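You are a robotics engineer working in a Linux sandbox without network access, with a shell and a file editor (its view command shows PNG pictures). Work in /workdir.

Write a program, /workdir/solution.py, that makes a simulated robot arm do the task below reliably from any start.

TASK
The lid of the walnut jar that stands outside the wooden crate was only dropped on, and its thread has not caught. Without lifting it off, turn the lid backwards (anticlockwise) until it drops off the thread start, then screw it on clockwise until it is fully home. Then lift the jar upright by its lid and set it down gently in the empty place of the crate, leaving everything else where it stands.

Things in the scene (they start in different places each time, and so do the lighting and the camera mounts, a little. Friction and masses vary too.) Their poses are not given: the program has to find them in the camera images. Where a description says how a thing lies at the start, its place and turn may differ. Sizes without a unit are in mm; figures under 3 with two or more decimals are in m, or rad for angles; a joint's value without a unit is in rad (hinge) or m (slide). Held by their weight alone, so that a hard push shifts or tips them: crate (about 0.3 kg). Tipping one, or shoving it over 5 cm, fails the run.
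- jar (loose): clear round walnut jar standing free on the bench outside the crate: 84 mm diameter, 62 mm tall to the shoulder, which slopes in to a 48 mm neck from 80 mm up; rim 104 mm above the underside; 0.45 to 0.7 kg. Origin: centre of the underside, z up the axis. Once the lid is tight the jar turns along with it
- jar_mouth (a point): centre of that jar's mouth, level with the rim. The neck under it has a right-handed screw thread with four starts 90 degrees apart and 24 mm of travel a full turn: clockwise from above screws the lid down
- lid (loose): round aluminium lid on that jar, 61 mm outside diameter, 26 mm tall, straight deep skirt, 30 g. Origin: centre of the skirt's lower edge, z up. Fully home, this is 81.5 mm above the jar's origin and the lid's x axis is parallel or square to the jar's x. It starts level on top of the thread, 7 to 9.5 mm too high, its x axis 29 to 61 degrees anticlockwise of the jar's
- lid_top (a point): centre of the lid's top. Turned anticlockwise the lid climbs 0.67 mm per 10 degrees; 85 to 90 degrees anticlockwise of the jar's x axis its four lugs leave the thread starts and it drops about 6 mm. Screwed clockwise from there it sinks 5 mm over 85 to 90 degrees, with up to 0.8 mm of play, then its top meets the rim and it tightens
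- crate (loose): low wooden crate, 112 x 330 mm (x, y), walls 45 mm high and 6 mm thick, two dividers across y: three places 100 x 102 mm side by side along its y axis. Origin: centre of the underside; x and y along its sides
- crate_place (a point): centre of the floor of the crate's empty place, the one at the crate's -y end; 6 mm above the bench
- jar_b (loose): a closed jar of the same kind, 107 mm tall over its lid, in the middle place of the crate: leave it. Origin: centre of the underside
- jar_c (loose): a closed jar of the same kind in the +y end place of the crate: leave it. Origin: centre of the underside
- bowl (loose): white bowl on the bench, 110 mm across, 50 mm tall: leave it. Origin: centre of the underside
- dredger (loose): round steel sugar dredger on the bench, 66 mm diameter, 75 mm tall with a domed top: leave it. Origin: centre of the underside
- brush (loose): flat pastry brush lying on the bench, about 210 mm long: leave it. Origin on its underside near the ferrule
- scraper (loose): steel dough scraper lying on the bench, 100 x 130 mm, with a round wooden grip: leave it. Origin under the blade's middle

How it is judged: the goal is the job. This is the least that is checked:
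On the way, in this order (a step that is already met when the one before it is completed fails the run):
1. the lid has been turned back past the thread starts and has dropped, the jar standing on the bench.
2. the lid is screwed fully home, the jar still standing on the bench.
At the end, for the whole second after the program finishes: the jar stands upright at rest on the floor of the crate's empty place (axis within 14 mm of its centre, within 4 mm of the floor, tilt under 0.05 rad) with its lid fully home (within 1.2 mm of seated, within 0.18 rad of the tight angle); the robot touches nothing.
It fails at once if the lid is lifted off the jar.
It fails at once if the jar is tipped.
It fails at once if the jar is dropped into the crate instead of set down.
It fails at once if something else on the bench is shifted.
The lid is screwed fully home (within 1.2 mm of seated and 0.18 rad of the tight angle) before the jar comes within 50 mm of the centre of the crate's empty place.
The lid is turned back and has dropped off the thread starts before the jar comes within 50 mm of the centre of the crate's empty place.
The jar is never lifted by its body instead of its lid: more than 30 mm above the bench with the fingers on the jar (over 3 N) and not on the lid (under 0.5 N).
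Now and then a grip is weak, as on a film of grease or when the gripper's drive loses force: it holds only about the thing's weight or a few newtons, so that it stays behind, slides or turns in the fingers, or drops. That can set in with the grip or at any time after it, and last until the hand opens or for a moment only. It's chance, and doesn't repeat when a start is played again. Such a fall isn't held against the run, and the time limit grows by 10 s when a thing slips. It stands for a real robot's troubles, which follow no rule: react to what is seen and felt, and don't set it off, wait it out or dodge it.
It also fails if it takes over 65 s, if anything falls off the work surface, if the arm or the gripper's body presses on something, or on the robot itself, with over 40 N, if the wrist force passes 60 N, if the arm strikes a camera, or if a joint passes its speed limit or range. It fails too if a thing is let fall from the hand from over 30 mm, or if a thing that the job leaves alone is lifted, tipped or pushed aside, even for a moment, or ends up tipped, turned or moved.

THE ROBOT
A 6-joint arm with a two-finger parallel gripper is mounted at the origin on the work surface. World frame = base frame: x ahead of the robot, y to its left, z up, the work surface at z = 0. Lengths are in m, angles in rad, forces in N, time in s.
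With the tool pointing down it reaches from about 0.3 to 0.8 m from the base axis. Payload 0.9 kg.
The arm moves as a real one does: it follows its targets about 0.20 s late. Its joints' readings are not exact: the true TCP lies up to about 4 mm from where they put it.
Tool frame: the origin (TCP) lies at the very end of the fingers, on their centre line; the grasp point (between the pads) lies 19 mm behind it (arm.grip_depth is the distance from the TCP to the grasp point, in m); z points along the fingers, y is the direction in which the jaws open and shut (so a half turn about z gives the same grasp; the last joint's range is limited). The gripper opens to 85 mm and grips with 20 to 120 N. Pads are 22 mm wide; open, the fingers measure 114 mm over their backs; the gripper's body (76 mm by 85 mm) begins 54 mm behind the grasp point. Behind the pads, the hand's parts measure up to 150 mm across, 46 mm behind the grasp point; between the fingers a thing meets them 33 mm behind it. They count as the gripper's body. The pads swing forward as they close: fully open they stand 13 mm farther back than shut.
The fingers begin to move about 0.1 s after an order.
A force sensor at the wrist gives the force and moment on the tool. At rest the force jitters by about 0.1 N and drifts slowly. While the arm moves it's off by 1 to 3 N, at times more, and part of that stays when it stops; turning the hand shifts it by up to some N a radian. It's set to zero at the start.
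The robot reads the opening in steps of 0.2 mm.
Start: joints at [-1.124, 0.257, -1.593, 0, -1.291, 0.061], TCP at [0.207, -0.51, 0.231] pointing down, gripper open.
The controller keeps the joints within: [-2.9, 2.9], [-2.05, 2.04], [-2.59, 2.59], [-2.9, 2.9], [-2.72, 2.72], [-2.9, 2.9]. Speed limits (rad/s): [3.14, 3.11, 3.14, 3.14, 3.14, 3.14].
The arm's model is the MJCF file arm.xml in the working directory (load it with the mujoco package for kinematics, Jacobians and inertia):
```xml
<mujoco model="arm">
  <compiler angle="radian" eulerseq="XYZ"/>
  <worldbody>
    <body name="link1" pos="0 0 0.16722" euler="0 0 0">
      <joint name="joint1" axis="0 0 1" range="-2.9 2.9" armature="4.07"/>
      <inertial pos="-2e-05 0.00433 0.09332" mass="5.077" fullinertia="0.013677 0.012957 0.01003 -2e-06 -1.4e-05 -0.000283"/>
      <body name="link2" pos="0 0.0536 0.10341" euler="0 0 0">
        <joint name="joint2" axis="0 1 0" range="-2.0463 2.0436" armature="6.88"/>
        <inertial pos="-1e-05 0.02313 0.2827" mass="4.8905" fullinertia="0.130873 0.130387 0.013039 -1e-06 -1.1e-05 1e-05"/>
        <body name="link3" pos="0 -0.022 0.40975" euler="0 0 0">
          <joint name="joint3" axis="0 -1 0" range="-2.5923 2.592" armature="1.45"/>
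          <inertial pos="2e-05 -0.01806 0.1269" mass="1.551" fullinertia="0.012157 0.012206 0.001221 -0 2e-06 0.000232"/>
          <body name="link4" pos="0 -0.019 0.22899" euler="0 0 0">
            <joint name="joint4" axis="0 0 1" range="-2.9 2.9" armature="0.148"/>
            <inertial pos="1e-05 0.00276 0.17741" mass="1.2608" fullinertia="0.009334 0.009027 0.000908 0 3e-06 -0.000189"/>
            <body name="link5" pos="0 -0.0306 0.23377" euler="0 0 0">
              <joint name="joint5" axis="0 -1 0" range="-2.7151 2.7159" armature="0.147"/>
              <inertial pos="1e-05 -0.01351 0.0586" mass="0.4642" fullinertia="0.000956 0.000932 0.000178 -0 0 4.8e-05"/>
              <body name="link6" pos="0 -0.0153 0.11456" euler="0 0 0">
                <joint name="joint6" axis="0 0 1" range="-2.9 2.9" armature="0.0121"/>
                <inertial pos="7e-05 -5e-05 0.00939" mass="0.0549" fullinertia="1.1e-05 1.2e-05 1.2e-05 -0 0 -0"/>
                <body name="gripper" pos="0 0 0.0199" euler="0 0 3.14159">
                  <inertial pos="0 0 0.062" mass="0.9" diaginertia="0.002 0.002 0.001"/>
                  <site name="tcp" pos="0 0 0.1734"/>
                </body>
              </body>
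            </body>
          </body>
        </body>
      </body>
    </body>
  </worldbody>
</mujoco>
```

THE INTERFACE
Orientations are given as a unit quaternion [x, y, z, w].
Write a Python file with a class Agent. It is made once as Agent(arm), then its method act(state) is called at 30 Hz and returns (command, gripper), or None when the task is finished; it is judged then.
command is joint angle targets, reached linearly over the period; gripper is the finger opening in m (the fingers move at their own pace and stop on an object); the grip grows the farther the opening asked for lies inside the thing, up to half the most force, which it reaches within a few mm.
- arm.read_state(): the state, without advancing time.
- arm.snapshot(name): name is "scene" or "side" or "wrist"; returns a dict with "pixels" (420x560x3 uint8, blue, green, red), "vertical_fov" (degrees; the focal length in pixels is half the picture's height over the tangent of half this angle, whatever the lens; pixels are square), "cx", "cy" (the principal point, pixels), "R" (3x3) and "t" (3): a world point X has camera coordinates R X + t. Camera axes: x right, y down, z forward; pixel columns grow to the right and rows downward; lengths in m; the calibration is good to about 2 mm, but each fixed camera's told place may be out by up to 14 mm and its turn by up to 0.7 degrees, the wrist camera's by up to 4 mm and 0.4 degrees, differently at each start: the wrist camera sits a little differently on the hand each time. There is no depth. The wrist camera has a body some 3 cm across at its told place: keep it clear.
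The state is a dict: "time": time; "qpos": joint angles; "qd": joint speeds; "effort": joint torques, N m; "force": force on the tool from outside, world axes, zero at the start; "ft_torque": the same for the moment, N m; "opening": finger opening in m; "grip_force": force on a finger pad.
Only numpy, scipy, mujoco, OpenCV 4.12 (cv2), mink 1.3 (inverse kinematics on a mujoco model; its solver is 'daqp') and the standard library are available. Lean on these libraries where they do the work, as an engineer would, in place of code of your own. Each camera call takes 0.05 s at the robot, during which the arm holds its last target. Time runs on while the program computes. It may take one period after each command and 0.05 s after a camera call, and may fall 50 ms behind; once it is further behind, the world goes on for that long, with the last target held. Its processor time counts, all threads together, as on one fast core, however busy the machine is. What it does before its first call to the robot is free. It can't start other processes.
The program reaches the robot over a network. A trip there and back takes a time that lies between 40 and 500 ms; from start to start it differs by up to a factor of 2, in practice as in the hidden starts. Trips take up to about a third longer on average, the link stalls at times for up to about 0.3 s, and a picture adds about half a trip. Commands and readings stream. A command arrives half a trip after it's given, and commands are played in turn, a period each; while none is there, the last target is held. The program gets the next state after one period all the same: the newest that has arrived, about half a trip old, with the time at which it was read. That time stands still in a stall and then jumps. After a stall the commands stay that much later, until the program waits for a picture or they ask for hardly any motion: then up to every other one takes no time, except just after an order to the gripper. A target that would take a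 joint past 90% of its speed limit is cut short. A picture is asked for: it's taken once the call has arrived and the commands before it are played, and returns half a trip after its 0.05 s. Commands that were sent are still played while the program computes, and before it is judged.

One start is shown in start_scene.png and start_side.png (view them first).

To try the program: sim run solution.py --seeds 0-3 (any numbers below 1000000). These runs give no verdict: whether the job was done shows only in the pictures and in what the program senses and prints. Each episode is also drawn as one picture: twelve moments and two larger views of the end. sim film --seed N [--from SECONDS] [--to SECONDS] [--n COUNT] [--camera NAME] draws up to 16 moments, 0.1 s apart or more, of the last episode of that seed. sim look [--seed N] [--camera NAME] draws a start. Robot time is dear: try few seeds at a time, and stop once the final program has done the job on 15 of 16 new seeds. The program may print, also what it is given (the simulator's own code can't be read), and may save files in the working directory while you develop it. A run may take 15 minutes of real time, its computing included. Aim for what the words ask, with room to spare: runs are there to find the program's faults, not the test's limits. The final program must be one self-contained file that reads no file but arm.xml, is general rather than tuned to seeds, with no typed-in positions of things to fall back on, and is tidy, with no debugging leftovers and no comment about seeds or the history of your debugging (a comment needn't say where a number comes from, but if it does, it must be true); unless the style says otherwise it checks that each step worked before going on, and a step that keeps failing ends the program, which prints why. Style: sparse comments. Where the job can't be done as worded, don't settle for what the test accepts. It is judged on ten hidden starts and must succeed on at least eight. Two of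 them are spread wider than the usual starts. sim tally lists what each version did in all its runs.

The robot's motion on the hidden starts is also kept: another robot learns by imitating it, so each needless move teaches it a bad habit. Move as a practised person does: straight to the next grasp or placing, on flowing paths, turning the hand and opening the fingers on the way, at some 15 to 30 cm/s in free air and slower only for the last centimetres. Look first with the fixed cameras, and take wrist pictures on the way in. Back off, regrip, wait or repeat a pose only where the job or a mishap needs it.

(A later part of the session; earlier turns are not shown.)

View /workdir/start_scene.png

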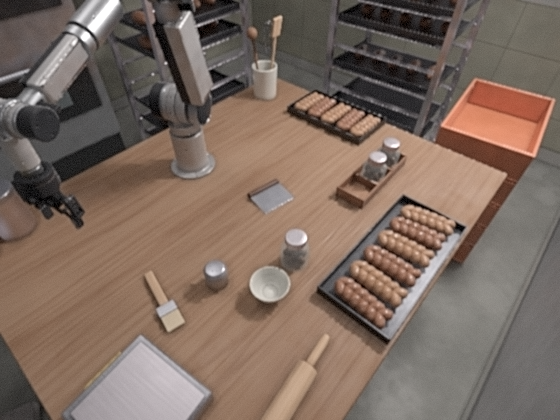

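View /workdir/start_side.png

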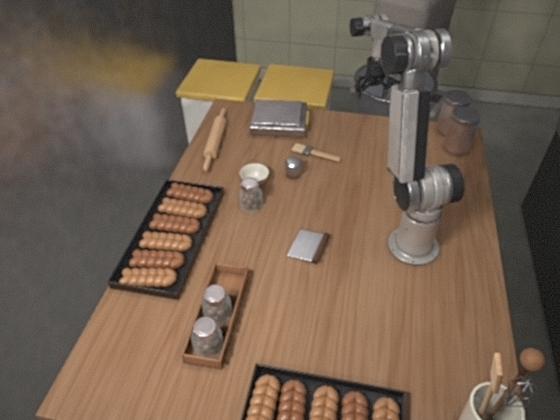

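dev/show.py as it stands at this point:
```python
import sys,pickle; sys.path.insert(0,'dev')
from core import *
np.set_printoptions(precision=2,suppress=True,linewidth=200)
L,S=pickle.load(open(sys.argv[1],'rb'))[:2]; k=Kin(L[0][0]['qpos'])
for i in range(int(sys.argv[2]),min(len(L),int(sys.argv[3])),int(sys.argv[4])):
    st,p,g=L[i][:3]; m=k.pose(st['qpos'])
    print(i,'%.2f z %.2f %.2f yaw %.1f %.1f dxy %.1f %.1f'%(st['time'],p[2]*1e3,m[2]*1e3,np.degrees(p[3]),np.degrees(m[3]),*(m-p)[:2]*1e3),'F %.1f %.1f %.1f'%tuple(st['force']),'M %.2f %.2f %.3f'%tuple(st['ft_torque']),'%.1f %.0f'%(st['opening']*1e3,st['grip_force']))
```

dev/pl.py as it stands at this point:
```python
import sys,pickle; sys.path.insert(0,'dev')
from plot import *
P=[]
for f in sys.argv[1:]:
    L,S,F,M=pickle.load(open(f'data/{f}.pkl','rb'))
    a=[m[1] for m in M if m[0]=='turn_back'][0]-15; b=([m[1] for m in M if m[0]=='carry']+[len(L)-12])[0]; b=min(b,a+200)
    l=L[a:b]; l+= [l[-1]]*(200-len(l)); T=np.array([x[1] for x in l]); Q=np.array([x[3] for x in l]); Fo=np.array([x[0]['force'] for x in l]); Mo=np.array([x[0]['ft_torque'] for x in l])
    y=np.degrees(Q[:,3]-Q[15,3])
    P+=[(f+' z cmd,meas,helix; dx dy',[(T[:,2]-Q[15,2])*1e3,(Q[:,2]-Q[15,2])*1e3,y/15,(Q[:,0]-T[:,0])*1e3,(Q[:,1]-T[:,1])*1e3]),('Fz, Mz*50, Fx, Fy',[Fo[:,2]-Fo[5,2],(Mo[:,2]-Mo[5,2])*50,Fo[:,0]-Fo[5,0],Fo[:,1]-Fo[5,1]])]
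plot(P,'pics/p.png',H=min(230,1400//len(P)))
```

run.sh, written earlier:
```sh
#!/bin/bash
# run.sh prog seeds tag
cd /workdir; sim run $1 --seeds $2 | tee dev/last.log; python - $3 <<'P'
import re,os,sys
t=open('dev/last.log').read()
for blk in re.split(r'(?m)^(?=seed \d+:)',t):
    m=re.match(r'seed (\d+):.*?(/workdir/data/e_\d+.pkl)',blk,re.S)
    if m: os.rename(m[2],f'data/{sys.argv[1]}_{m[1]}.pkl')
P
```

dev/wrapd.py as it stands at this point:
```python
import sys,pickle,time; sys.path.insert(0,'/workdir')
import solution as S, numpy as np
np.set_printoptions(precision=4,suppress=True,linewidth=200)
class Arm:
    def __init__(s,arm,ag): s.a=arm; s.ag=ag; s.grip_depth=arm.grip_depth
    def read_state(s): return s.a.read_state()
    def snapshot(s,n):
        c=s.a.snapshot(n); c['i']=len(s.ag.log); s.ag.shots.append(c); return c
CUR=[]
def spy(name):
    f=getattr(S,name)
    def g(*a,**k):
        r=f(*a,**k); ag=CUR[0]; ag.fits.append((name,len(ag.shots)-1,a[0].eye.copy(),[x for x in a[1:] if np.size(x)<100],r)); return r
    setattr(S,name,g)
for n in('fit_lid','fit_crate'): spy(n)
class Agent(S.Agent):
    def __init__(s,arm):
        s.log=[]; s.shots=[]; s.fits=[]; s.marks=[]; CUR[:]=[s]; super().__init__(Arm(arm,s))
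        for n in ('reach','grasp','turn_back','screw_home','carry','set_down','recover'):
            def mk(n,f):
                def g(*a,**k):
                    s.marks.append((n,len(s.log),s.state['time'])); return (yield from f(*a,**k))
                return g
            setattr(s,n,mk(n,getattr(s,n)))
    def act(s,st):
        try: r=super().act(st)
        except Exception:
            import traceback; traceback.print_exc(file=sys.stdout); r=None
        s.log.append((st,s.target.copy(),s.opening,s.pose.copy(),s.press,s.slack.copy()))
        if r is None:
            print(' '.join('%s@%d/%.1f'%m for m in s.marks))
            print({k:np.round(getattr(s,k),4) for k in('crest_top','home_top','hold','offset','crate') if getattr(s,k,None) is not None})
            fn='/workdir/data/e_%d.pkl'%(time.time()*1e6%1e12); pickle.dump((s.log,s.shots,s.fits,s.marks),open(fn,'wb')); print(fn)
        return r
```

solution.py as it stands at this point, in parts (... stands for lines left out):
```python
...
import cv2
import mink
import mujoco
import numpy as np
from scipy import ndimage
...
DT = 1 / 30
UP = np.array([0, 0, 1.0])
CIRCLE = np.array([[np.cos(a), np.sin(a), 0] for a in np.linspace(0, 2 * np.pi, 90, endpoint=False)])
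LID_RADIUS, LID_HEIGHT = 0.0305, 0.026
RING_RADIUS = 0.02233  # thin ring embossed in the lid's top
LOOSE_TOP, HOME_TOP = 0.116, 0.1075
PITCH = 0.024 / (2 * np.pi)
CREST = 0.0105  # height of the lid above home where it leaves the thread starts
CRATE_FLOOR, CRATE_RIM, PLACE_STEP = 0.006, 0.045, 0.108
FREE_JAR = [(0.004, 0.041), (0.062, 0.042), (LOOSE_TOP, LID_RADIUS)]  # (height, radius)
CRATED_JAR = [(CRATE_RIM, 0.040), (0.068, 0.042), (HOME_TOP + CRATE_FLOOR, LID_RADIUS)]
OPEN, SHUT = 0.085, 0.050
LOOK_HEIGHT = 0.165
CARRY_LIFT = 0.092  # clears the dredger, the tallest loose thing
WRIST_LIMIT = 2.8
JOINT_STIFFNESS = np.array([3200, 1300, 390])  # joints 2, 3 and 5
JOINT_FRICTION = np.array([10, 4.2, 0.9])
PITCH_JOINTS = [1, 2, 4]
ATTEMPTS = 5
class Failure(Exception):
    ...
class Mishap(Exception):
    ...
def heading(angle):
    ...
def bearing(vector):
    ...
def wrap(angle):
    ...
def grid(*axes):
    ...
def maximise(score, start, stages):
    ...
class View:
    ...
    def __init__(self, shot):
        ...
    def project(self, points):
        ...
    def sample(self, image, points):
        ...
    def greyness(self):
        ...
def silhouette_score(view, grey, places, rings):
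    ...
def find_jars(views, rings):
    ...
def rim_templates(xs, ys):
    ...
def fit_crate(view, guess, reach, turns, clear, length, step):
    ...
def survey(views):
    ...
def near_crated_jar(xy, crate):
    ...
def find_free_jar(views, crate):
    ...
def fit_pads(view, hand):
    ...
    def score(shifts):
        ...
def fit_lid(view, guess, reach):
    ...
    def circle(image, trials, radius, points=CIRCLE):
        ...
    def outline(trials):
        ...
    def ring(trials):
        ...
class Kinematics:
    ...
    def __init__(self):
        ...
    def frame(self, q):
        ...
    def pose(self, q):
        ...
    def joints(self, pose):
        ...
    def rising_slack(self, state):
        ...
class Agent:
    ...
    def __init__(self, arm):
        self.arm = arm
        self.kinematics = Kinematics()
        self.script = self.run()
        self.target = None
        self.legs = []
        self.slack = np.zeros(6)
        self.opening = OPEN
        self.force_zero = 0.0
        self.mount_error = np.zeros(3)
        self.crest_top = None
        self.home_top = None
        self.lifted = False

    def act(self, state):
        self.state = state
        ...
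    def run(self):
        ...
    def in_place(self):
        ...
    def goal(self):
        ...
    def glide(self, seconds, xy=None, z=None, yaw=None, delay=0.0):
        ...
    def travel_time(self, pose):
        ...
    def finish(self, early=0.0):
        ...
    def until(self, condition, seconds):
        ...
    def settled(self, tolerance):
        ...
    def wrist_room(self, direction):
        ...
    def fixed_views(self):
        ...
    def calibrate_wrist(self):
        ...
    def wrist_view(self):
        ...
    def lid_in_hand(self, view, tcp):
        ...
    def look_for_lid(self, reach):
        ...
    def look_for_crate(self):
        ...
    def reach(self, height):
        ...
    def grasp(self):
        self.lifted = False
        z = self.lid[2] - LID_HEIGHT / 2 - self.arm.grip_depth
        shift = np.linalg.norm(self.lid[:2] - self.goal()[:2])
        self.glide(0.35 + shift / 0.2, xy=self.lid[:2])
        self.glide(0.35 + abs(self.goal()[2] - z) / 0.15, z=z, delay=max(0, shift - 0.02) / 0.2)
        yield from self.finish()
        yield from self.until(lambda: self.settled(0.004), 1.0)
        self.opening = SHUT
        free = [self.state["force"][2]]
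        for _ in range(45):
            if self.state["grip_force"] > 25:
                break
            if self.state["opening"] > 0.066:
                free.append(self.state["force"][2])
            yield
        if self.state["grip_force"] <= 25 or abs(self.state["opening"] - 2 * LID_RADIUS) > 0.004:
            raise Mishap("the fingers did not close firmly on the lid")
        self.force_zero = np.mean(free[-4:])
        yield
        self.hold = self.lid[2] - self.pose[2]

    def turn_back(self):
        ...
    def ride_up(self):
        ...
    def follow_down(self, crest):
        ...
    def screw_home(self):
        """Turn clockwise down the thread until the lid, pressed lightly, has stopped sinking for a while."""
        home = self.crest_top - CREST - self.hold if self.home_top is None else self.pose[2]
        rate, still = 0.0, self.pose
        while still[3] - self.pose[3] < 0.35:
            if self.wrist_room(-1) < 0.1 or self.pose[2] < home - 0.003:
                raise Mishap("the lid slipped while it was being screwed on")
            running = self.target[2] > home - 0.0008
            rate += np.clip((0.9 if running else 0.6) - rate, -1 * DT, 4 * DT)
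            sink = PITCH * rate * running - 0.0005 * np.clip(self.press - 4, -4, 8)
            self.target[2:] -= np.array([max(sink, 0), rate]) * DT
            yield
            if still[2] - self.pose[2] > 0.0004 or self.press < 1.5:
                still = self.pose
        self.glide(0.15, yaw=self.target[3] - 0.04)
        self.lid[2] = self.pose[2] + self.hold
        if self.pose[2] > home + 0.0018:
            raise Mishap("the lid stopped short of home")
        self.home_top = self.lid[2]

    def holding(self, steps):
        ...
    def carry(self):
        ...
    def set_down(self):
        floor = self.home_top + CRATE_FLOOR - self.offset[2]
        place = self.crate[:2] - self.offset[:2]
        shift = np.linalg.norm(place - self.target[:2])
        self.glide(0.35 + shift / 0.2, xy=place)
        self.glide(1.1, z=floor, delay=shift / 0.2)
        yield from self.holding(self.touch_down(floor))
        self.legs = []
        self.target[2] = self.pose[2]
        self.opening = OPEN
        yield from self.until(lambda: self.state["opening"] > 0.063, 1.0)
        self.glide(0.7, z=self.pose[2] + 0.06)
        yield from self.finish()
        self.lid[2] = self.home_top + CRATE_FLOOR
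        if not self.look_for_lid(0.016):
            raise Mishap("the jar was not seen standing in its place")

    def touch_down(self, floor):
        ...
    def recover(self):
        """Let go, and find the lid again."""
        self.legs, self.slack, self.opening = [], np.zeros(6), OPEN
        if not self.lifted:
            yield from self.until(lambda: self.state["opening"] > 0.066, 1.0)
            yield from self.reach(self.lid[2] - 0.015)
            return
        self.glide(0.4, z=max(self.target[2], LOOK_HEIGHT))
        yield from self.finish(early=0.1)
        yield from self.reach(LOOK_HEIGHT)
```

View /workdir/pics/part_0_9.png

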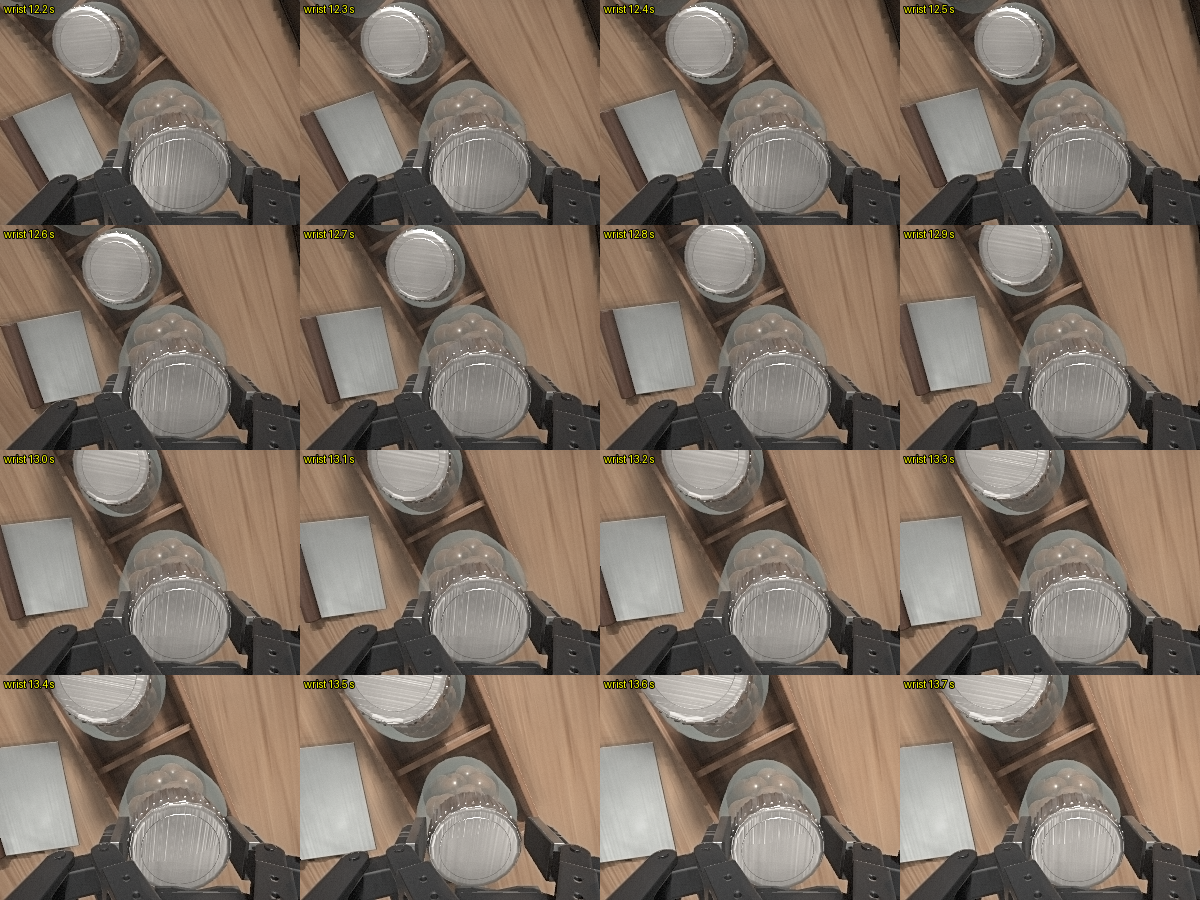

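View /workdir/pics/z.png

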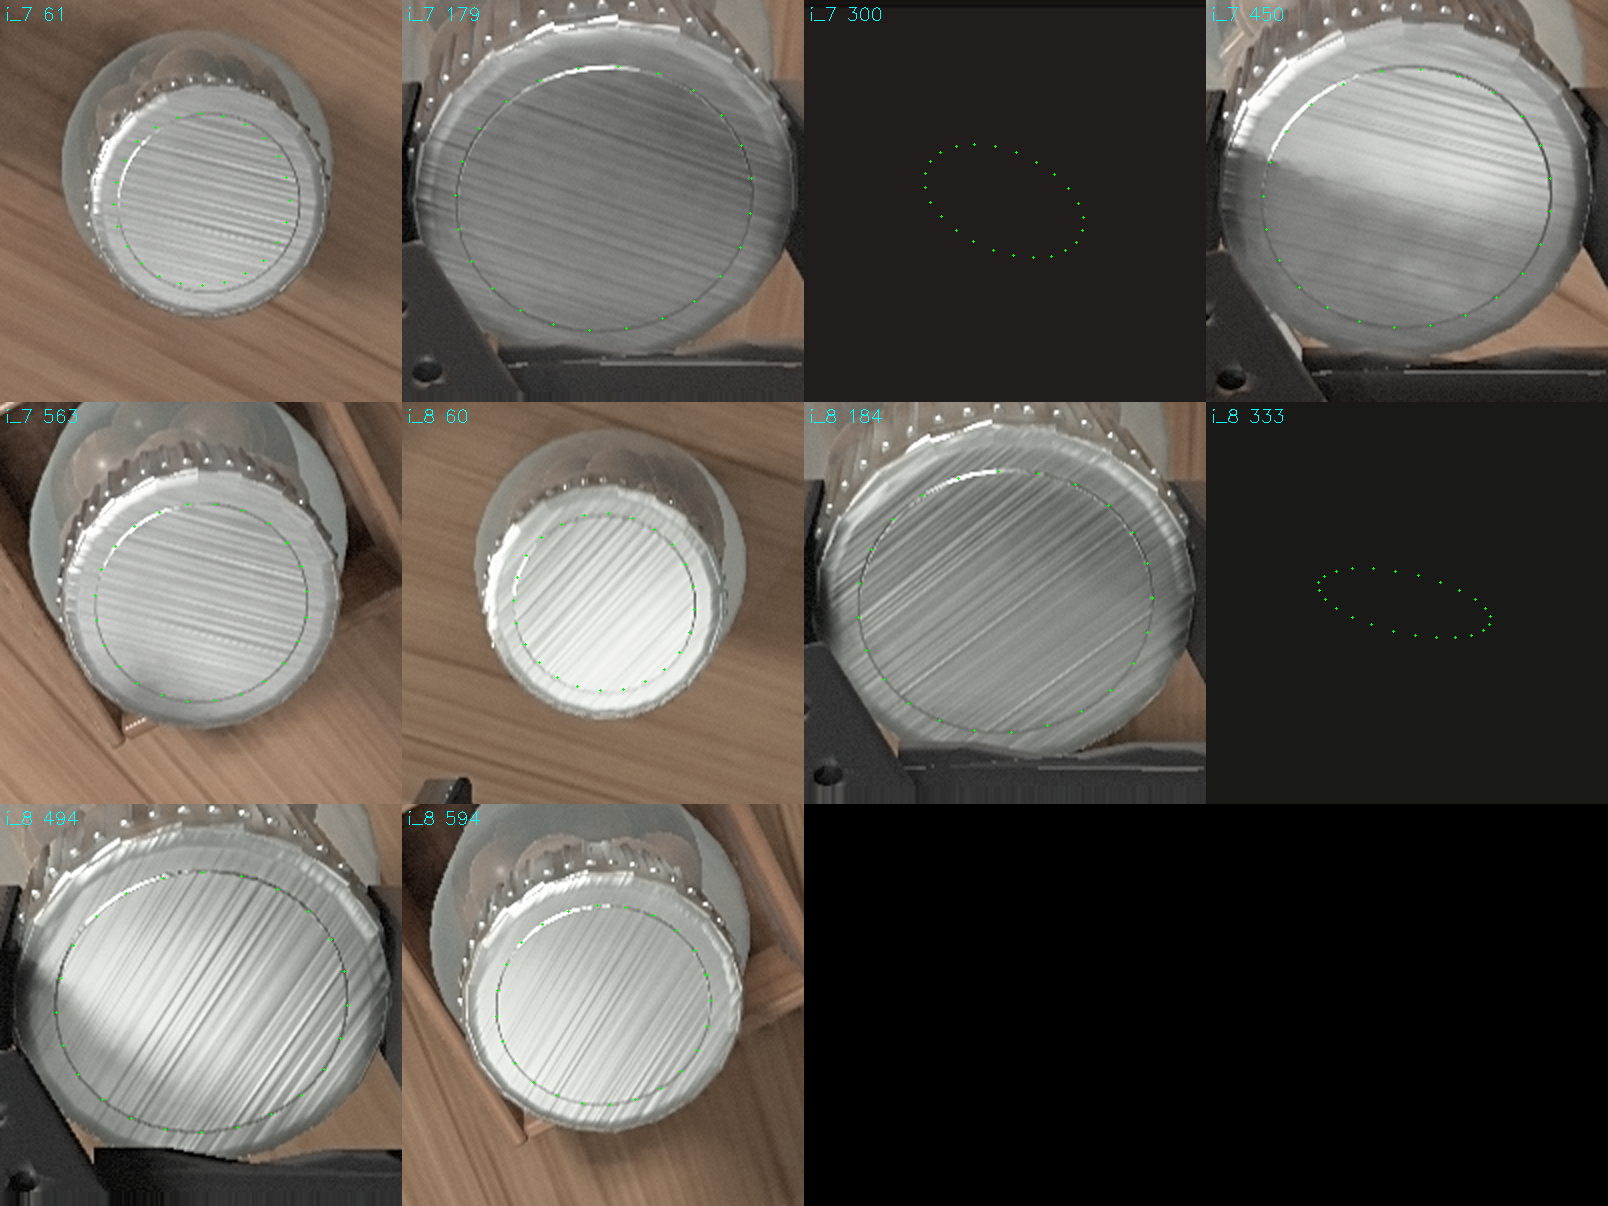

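```bash
cd /workdir; python - <<'E'
s=open('solution.py').read()
def rep(a,b):
    global s
    assert s.count(a)==1,a
    s=s.replace(a,b)
rep("""        self.glide(1.1, z=floor, delay=shift / 0.2)
""","""        self.glide(0.9, z=floor + 0.014, delay=shift / 0.2)
        self.glide(1.1, z=floor, delay=shift / 0.2 + 0.55)
""")
rep("""        self.lifted = False
        z = self.lid""","""        self.lifted = False
        if self.home_top is not None and abs(self.lid[2] - self.home_top) < 0.004:
            self.lid[2] = self.home_top
        z = self.lid""")
rep("self.pose[2] < home - 0.003:","self.pose[2] < home - 0.0015 - self.height_doubt:")
rep("self.pose[2] > home + 0.0018:","self.pose[2] > home + self.height_doubt:")
rep("        self.home_top = None\n","        self.home_top = None\n        self.height_doubt = 0.0012\n")
rep("""        self.legs, self.slack, self.opening = [], np.zeros(6), OPEN
""","""        self.legs, self.slack, self.opening = [], np.zeros(6), OPEN
        self.height_doubt = 0.0035  # heights felt in two grips are linked only by the pictures
""")
open('solution.py','w').write(s)
s=open('dev/wrapd.py').read().replace("[x for x in a[1:] if np.size(x)<100],r))","copy.deepcopy([x for x in a[1:] if np.size(x)<100]),copy.deepcopy(r)))").replace("import sys,","import copy,sys,")
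open('dev/wrapd.py','w').write(s)
E
cat > dev/plan.txt <<'E'
[([.546,-.073],'set_down',30,5,.066),([.434,-.129],'carry',42,5,.066),([.644,-.08],'turn_back',25,12,.0625),([.56,-.206],'carry',36,5,.066)]
E
dev/run.sh dev/inj.py 9-12 i
```

```text
seed 9: ran (15.92 s, 0.42 s of it while the program computed)
  peaks (forces smoothed over 0.04 s; joint_speed as a share of its limit): {'wrist_N': 48.18, 'joint_speed': 0.37}
  printed:
    inject ([0.546, -0.073], 'set_down', 30, 5, 0.066)
    Done: the closed jar stands in the crate.
    reach@0/0.0 grasp@77/3.5 turn_back@124/5.3 screw_home@183/7.5 carry@260/10.0 set_down@321/12.2
    {'crest_top': np.float64(0.1162), 'home_top': np.float64(0.1059), 'hold': np.float64(0.0311), 'offset': array([0.    , 0.    , 0.0311]), 'crate': array([0.5042, 0.0522, 1.7464])}
    /workdir/data/e_219661192375.pkl
seed 10: ran (17.11 s, 0.25 s of it while the program computed)
  peaks (forces smoothed over 0.04 s; joint_speed as a share of its limit): {'wrist_N': 27.42, 'joint_speed': 0.28}
  printed:
    inject ([0.434, -0.129], 'carry', 42, 5, 0.066)
    At 12.7 s the jar slipped out of the fingers.
    Stopped: no upright jar is to be seen outside the crate.
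    reach@0/0.0 grasp@63/2.9 turn_back@110/4.7 screw_home@192/7.9 carry@277/10.7 recover@338/12.7 reach@347/13.0
    {'crest_top': np.float64(0.116), 'home_top': np.float64(0.1054), 'hold': np.float64(0.0312), 'crate': array([0.5693, 0.1813, 1.3337])}
    /workdir/data/e_219661567394.pkl
seed 11: ran (19.52 s, 0.47 s of it while the program computed)
  peaks (forces smoothed over 0.04 s; joint_speed as a share of its limit): {'wrist_N': 21.33, 'joint_speed': 0.28}
  printed:
    inject ([0.644, -0.08], 'turn_back', 25, 12, 0.0625)
    Done: the closed jar stands in the crate.
    reach@0/0.0 grasp@85/3.7 turn_back@132/5.8 screw_home@237/9.8 carry@325/12.7 set_down@372/14.5
    {'crest_top': np.float64(0.1172), 'home_top': np.float64(0.1068), 'hold': np.float64(0.0312), 'offset': array([0.    , 0.    , 0.0312]), 'crate': array([0.4645, 0.0737, 1.284 ])}
    /workdir/data/e_219663310112.pkl
seed 12: ran (22.47 s, 0.57 s of it while the program computed)
  peaks (forces smoothed over 0.04 s; joint_speed as a share of its limit): {'wrist_N': 26.01, 'joint_speed': 0.28}
  printed:
    inject ([0.56, -0.206], 'carry', 36, 5, 0.066)
    At 11.9 s the jar slipped out of the fingers.
    Done: the closed jar stands in the crate.
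    reach@0/0.0 grasp@66/3.1 turn_back@113/5.0 screw_home@189/7.7 carry@265/10.3 recover@313/11.9 reach@322/12.2 grasp@340/12.8 screw_home@388/14.6 carry@411/15.4 set_down@475/17.6
    {'crest_top': np.float64(0.1167), 'home_top': np.float64(0.1063), 'hold': np.float64(0.0309), 'offset': array([0.    , 0.    , 0.0309]), 'crate': array([0.5487, 0.2719, 1.3708])}
    /workdir/data/e_219685620094.pkl
seed 9 drawn, picture: /workdir/pics/film_36_9.png
seed 10 drawn, picture: /workdir/pics/film_36_10.png
seed 11 drawn, picture: /workdir/pics/film_36_11.png
seed 12 drawn, picture: /workdir/pics/film_36_12.png
4 run
```

View /workdir/pics/film_36_10.png

```bash
cd /workdir; python dev/show.py data/i_9.pkl 345 385 2;python dev/show.py data/i_10.pkl 320 345 1; python dev/pl.py i_11; sim film --seed 10 --from 12.1 --to 13.6 --n 16 --camera side
```

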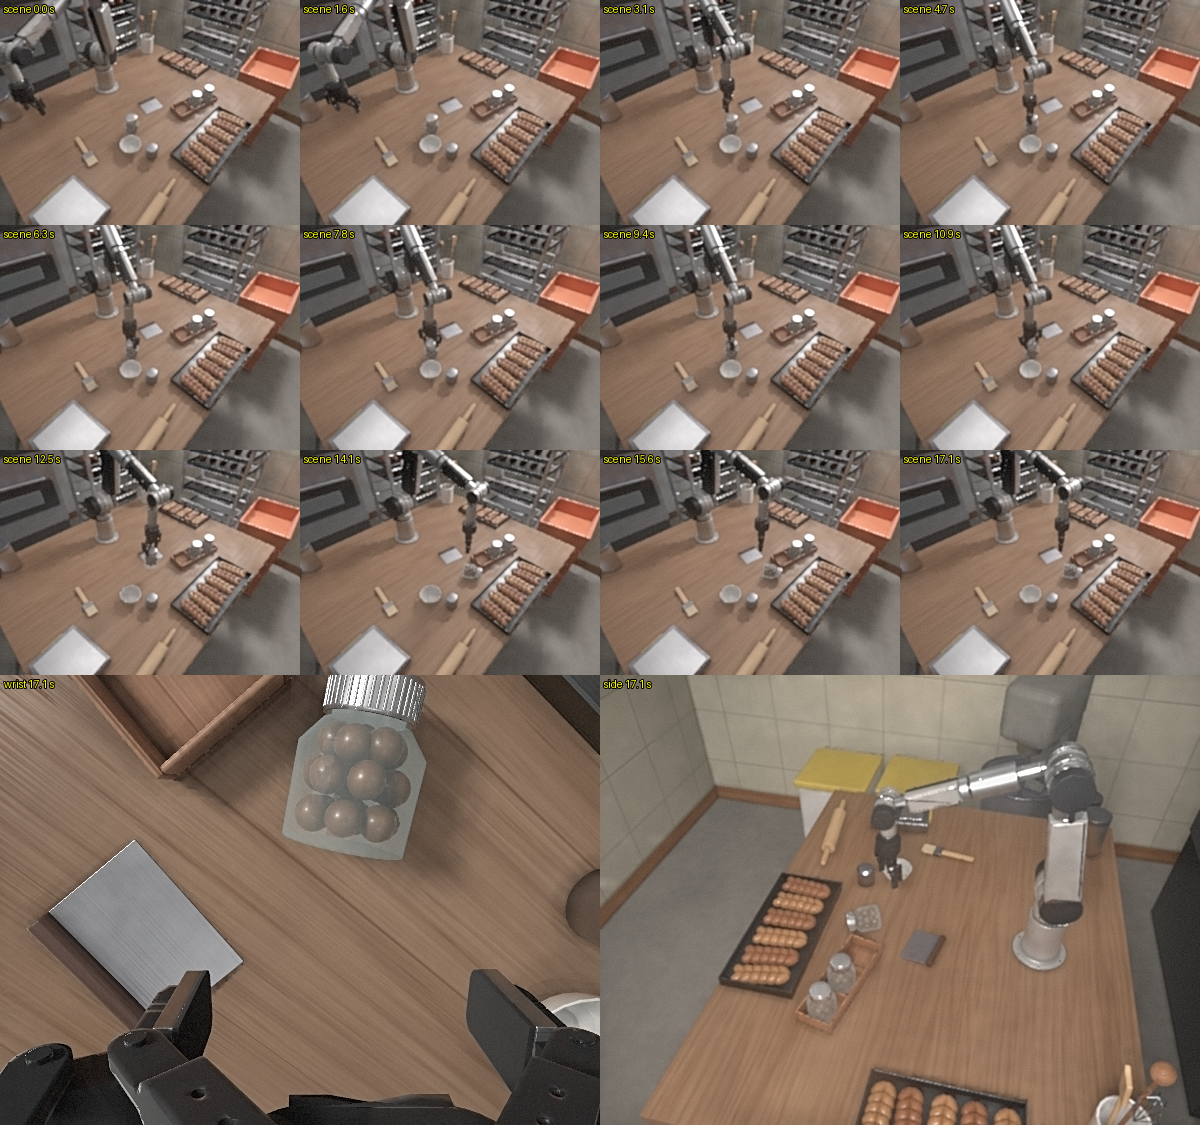

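```text
345 13.05 z 102.99 144.28 yaw 72.8 72.7 dxy 0.6 2.2 F -2.5 1.4 -6.8 M -0.05 0.01 -0.040 59.6 66
347 13.12 z 97.42 136.01 yaw 72.8 72.8 dxy 0.3 1.1 F -3.0 0.7 -7.0 M -0.03 0.01 -0.050 59.6 66
349 13.18 z 93.34 127.88 yaw 72.8 72.8 dxy 0.2 0.6 F -3.6 0.1 -6.8 M -0.01 0.00 -0.041 59.6 66
351 13.25 z 91.14 120.08 yaw 72.8 72.8 dxy 0.1 0.4 F -1.7 -0.2 -7.2 M 0.01 0.00 -0.048 59.6 66
353 13.32 z 89.96 112.75 yaw 72.8 72.9 dxy 0.1 0.3 F -2.1 0.5 -7.0 M -0.00 -0.01 -0.045 59.6 66
355 13.39 z 88.72 105.37 yaw 72.8 72.9 dxy -0.0 0.2 F -2.6 1.0 -7.6 M 0.02 -0.02 -0.035 59.6 66
357 13.45 z 87.45 100.54 yaw 72.8 72.9 dxy -0.1 0.1 F -2.4 1.6 -8.1 M 0.03 -0.01 -0.044 59.6 66
359 13.52 z 86.19 96.88 yaw 72.8 72.9 dxy 0.4 0.2 F -1.8 1.6 0.1 M -0.01 -0.02 -0.036 65.6 0
361 13.58 z 84.98 94.45 yaw 72.8 72.9 dxy 0.1 0.1 F -6.3 2.6 1.4 M 0.04 0.81 -0.028 66.0 2
363 13.62 z 93.41 93.01 yaw 72.8 72.9 dxy -0.3 0.1 F -9.0 4.1 4.2 M 0.38 1.25 -0.091 65.4 3
365 13.71 z 96.33 91.94 yaw 72.8 72.8 dxy -0.7 0.1 F -18.7 6.5 39.5 M 0.73 2.98 -0.130 59.4 56
367 13.78 z 101.59 91.96 yaw 72.8 72.8 dxy -0.7 0.1 F -18.2 7.1 40.1 M 0.81 3.00 -0.141 59.4 56
369 13.85 z 108.57 91.90 yaw 72.8 72.8 dxy -0.6 0.2 F -20.9 7.7 47.0 M 0.89 3.56 -0.153 59.4 56
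371 13.91 z 116.63 90.53 yaw 72.8 72.8 dxy 0.3 0.2 F -3.7 1.1 -5.1 M 0.08 0.26 -0.059 60.4 14
373 13.98 z 125.15 90.57 yaw 72.8 72.8 dxy 0.6 0.3 F -0.9 1.5 0.8 M 0.01 -0.08 -0.037 70.6 0
375 14.03 z 133.52 91.06 yaw 72.8 72.8 dxy -0.8 0.0 F -2.2 2.0 -0.4 M -0.01 -0.00 -0.047 77.4 0
377 14.12 z 141.12 96.10 yaw 72.8 72.8 dxy -2.3 -0.2 F -2.5 2.5 -0.1 M -0.01 0.02 -0.041 84.8 0
379 14.18 z 147.31 103.41 yaw 72.8 72.8 dxy -1.5 -0.1 F -2.6 1.6 -0.3 M -0.01 -0.02 -0.053 85.0 0
381 14.25 z 151.48 111.91 yaw 72.8 72.8 dxy -0.7 0.0 F -3.2 1.5 -0.5 M -0.01 -0.02 -0.060 85.0 0
383 14.32 z 153.01 120.63 yaw 72.8 72.8 dxy -0.2 0.1 F -2.5 2.2 0.5 M 0.00 -0.02 -0.035 85.0 0
320 12.13 z 166.28 165.00 yaw 12.0 -11.9 dxy -47.1 -119.6 F 0.5 -1.7 -6.8 M -0.04 0.05 0.022 59.6 66
321 12.17 z 166.28 166.11 yaw 13.8 -10.7 dxy -48.4 -123.0 F 0.8 -2.4 -4.2 M -0.03 0.06 0.031 59.6 66
322 12.18 z 166.28 166.66 yaw 15.6 -10.1 dxy -50.7 -129.0 F 1.4 -2.3 -4.9 M -0.02 0.04 0.009 59.6 66
323 12.22 z 166.28 167.59 yaw 17.4 -8.9 dxy -51.6 -131.9 F 1.5 -3.2 -4.3 M -0.04 0.03 0.049 59.6 66
324 12.27 z 166.28 168.49 yaw 19.2 -7.0 dxy -51.1 -131.1 F 0.4 -2.9 -4.6 M -0.03 0.03 0.038 59.6 66
325 12.30 z 166.28 168.80 yaw 21.0 -5.6 dxy -51.8 -133.1 F -0.2 -2.5 -6.1 M -0.02 0.04 0.041 59.6 66
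326 12.33 z 166.28 168.96 yaw 22.8 -4.1 dxy -52.4 -134.7 F 1.4 -1.7 -5.2 M -0.03 0.03 0.036 59.6 66
327 12.37 z 166.28 169.04 yaw 24.5 -2.6 dxy -52.9 -135.9 F 0.9 0.0 -5.1 M -0.04 0.04 0.027 59.6 66
328 12.40 z 166.28 169.08 yaw 26.2 -1.1 dxy -53.2 -136.8 F -0.8 -1.6 -4.2 M -0.02 0.05 0.026 59.6 66
329 12.43 z 166.28 169.12 yaw 27.9 0.5 dxy -53.3 -137.3 F -0.5 -2.7 -3.5 M -0.00 0.03 0.025 59.6 66
330 12.47 z 166.28 169.16 yaw 29.6 2.1 dxy -53.3 -137.4 F -2.1 -1.0 -6.2 M -0.01 0.04 0.042 59.6 66
331 12.48 z 166.28 169.15 yaw 31.2 3.0 dxy -54.9 -141.3 F -0.6 -1.8 -4.4 M 0.05 0.04 0.038 61.0 3
332 12.52 z 166.28 169.48 yaw 32.7 4.7 dxy -54.4 -140.7 F -0.5 -2.7 0.3 M 0.02 0.03 0.016 65.0 0
333 12.56 z 166.28 170.02 yaw 34.3 6.8 dxy -52.6 -137.6 F -1.9 -2.3 0.1 M 0.01 0.03 0.042 66.0 0
334 12.60 z 166.28 170.37 yaw 35.7 9.0 dxy -50.9 -134.0 F -0.4 -0.9 -0.1 M 0.02 0.01 0.037 66.0 0
335 12.63 z 166.28 170.51 yaw 37.1 10.7 dxy -50.2 -132.2 F 1.2 -0.4 0.1 M 0.04 0.02 0.036 66.0 0
336 12.67 z 166.28 170.58 yaw 38.4 12.5 dxy -49.3 -130.0 F 2.2 -1.9 -3.0 M 0.03 0.03 0.048 62.4 0
337 12.69 z 166.28 170.61 yaw 39.7 13.8 dxy -49.2 -129.7 F 1.9 -2.1 -2.4 M 0.00 0.02 0.041 59.0 0
338 12.72 z 166.28 170.63 yaw 39.7 15.6 dxy -45.6 -120.8 F 1.3 -1.4 -0.4 M 0.03 0.01 0.047 54.2 0
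339 12.76 z 166.28 170.65 yaw 39.7 17.4 dxy -42.1 -112.0 F 1.2 -1.1 0.3 M 0.02 0.03 0.050 50.6 0
340 12.80 z 166.28 170.67 yaw 39.7 19.6 dxy -37.8 -100.9 F 3.4 -0.5 0.1 M 0.03 0.03 0.042 50.0 0
341 12.83 z 166.28 170.69 yaw 39.7 21.3 dxy -34.3 -92.2 F 1.1 -1.1 -0.3 M 0.03 0.03 0.036 50.0 0
342 12.87 z 166.28 170.71 yaw 39.7 23.0 dxy -30.9 -83.5 F 2.6 -1.8 -1.0 M 0.04 0.01 0.042 50.0 0
343 12.89 z 166.28 170.73 yaw 39.7 24.3 dxy -28.4 -77.1 F 3.2 -1.0 0.7 M 0.03 0.01 0.049 50.0 0
344 12.92 z 166.28 170.74 yaw 39.7 25.6 dxy -25.9 -70.7 F 2.0 -1.9 1.4 M 0.03 0.01 0.046 50.0 0
picture: /workdir/pics/part_1_10.png
```

View /workdir/pics/part_1_10.png

View /workdir/pics/p.png

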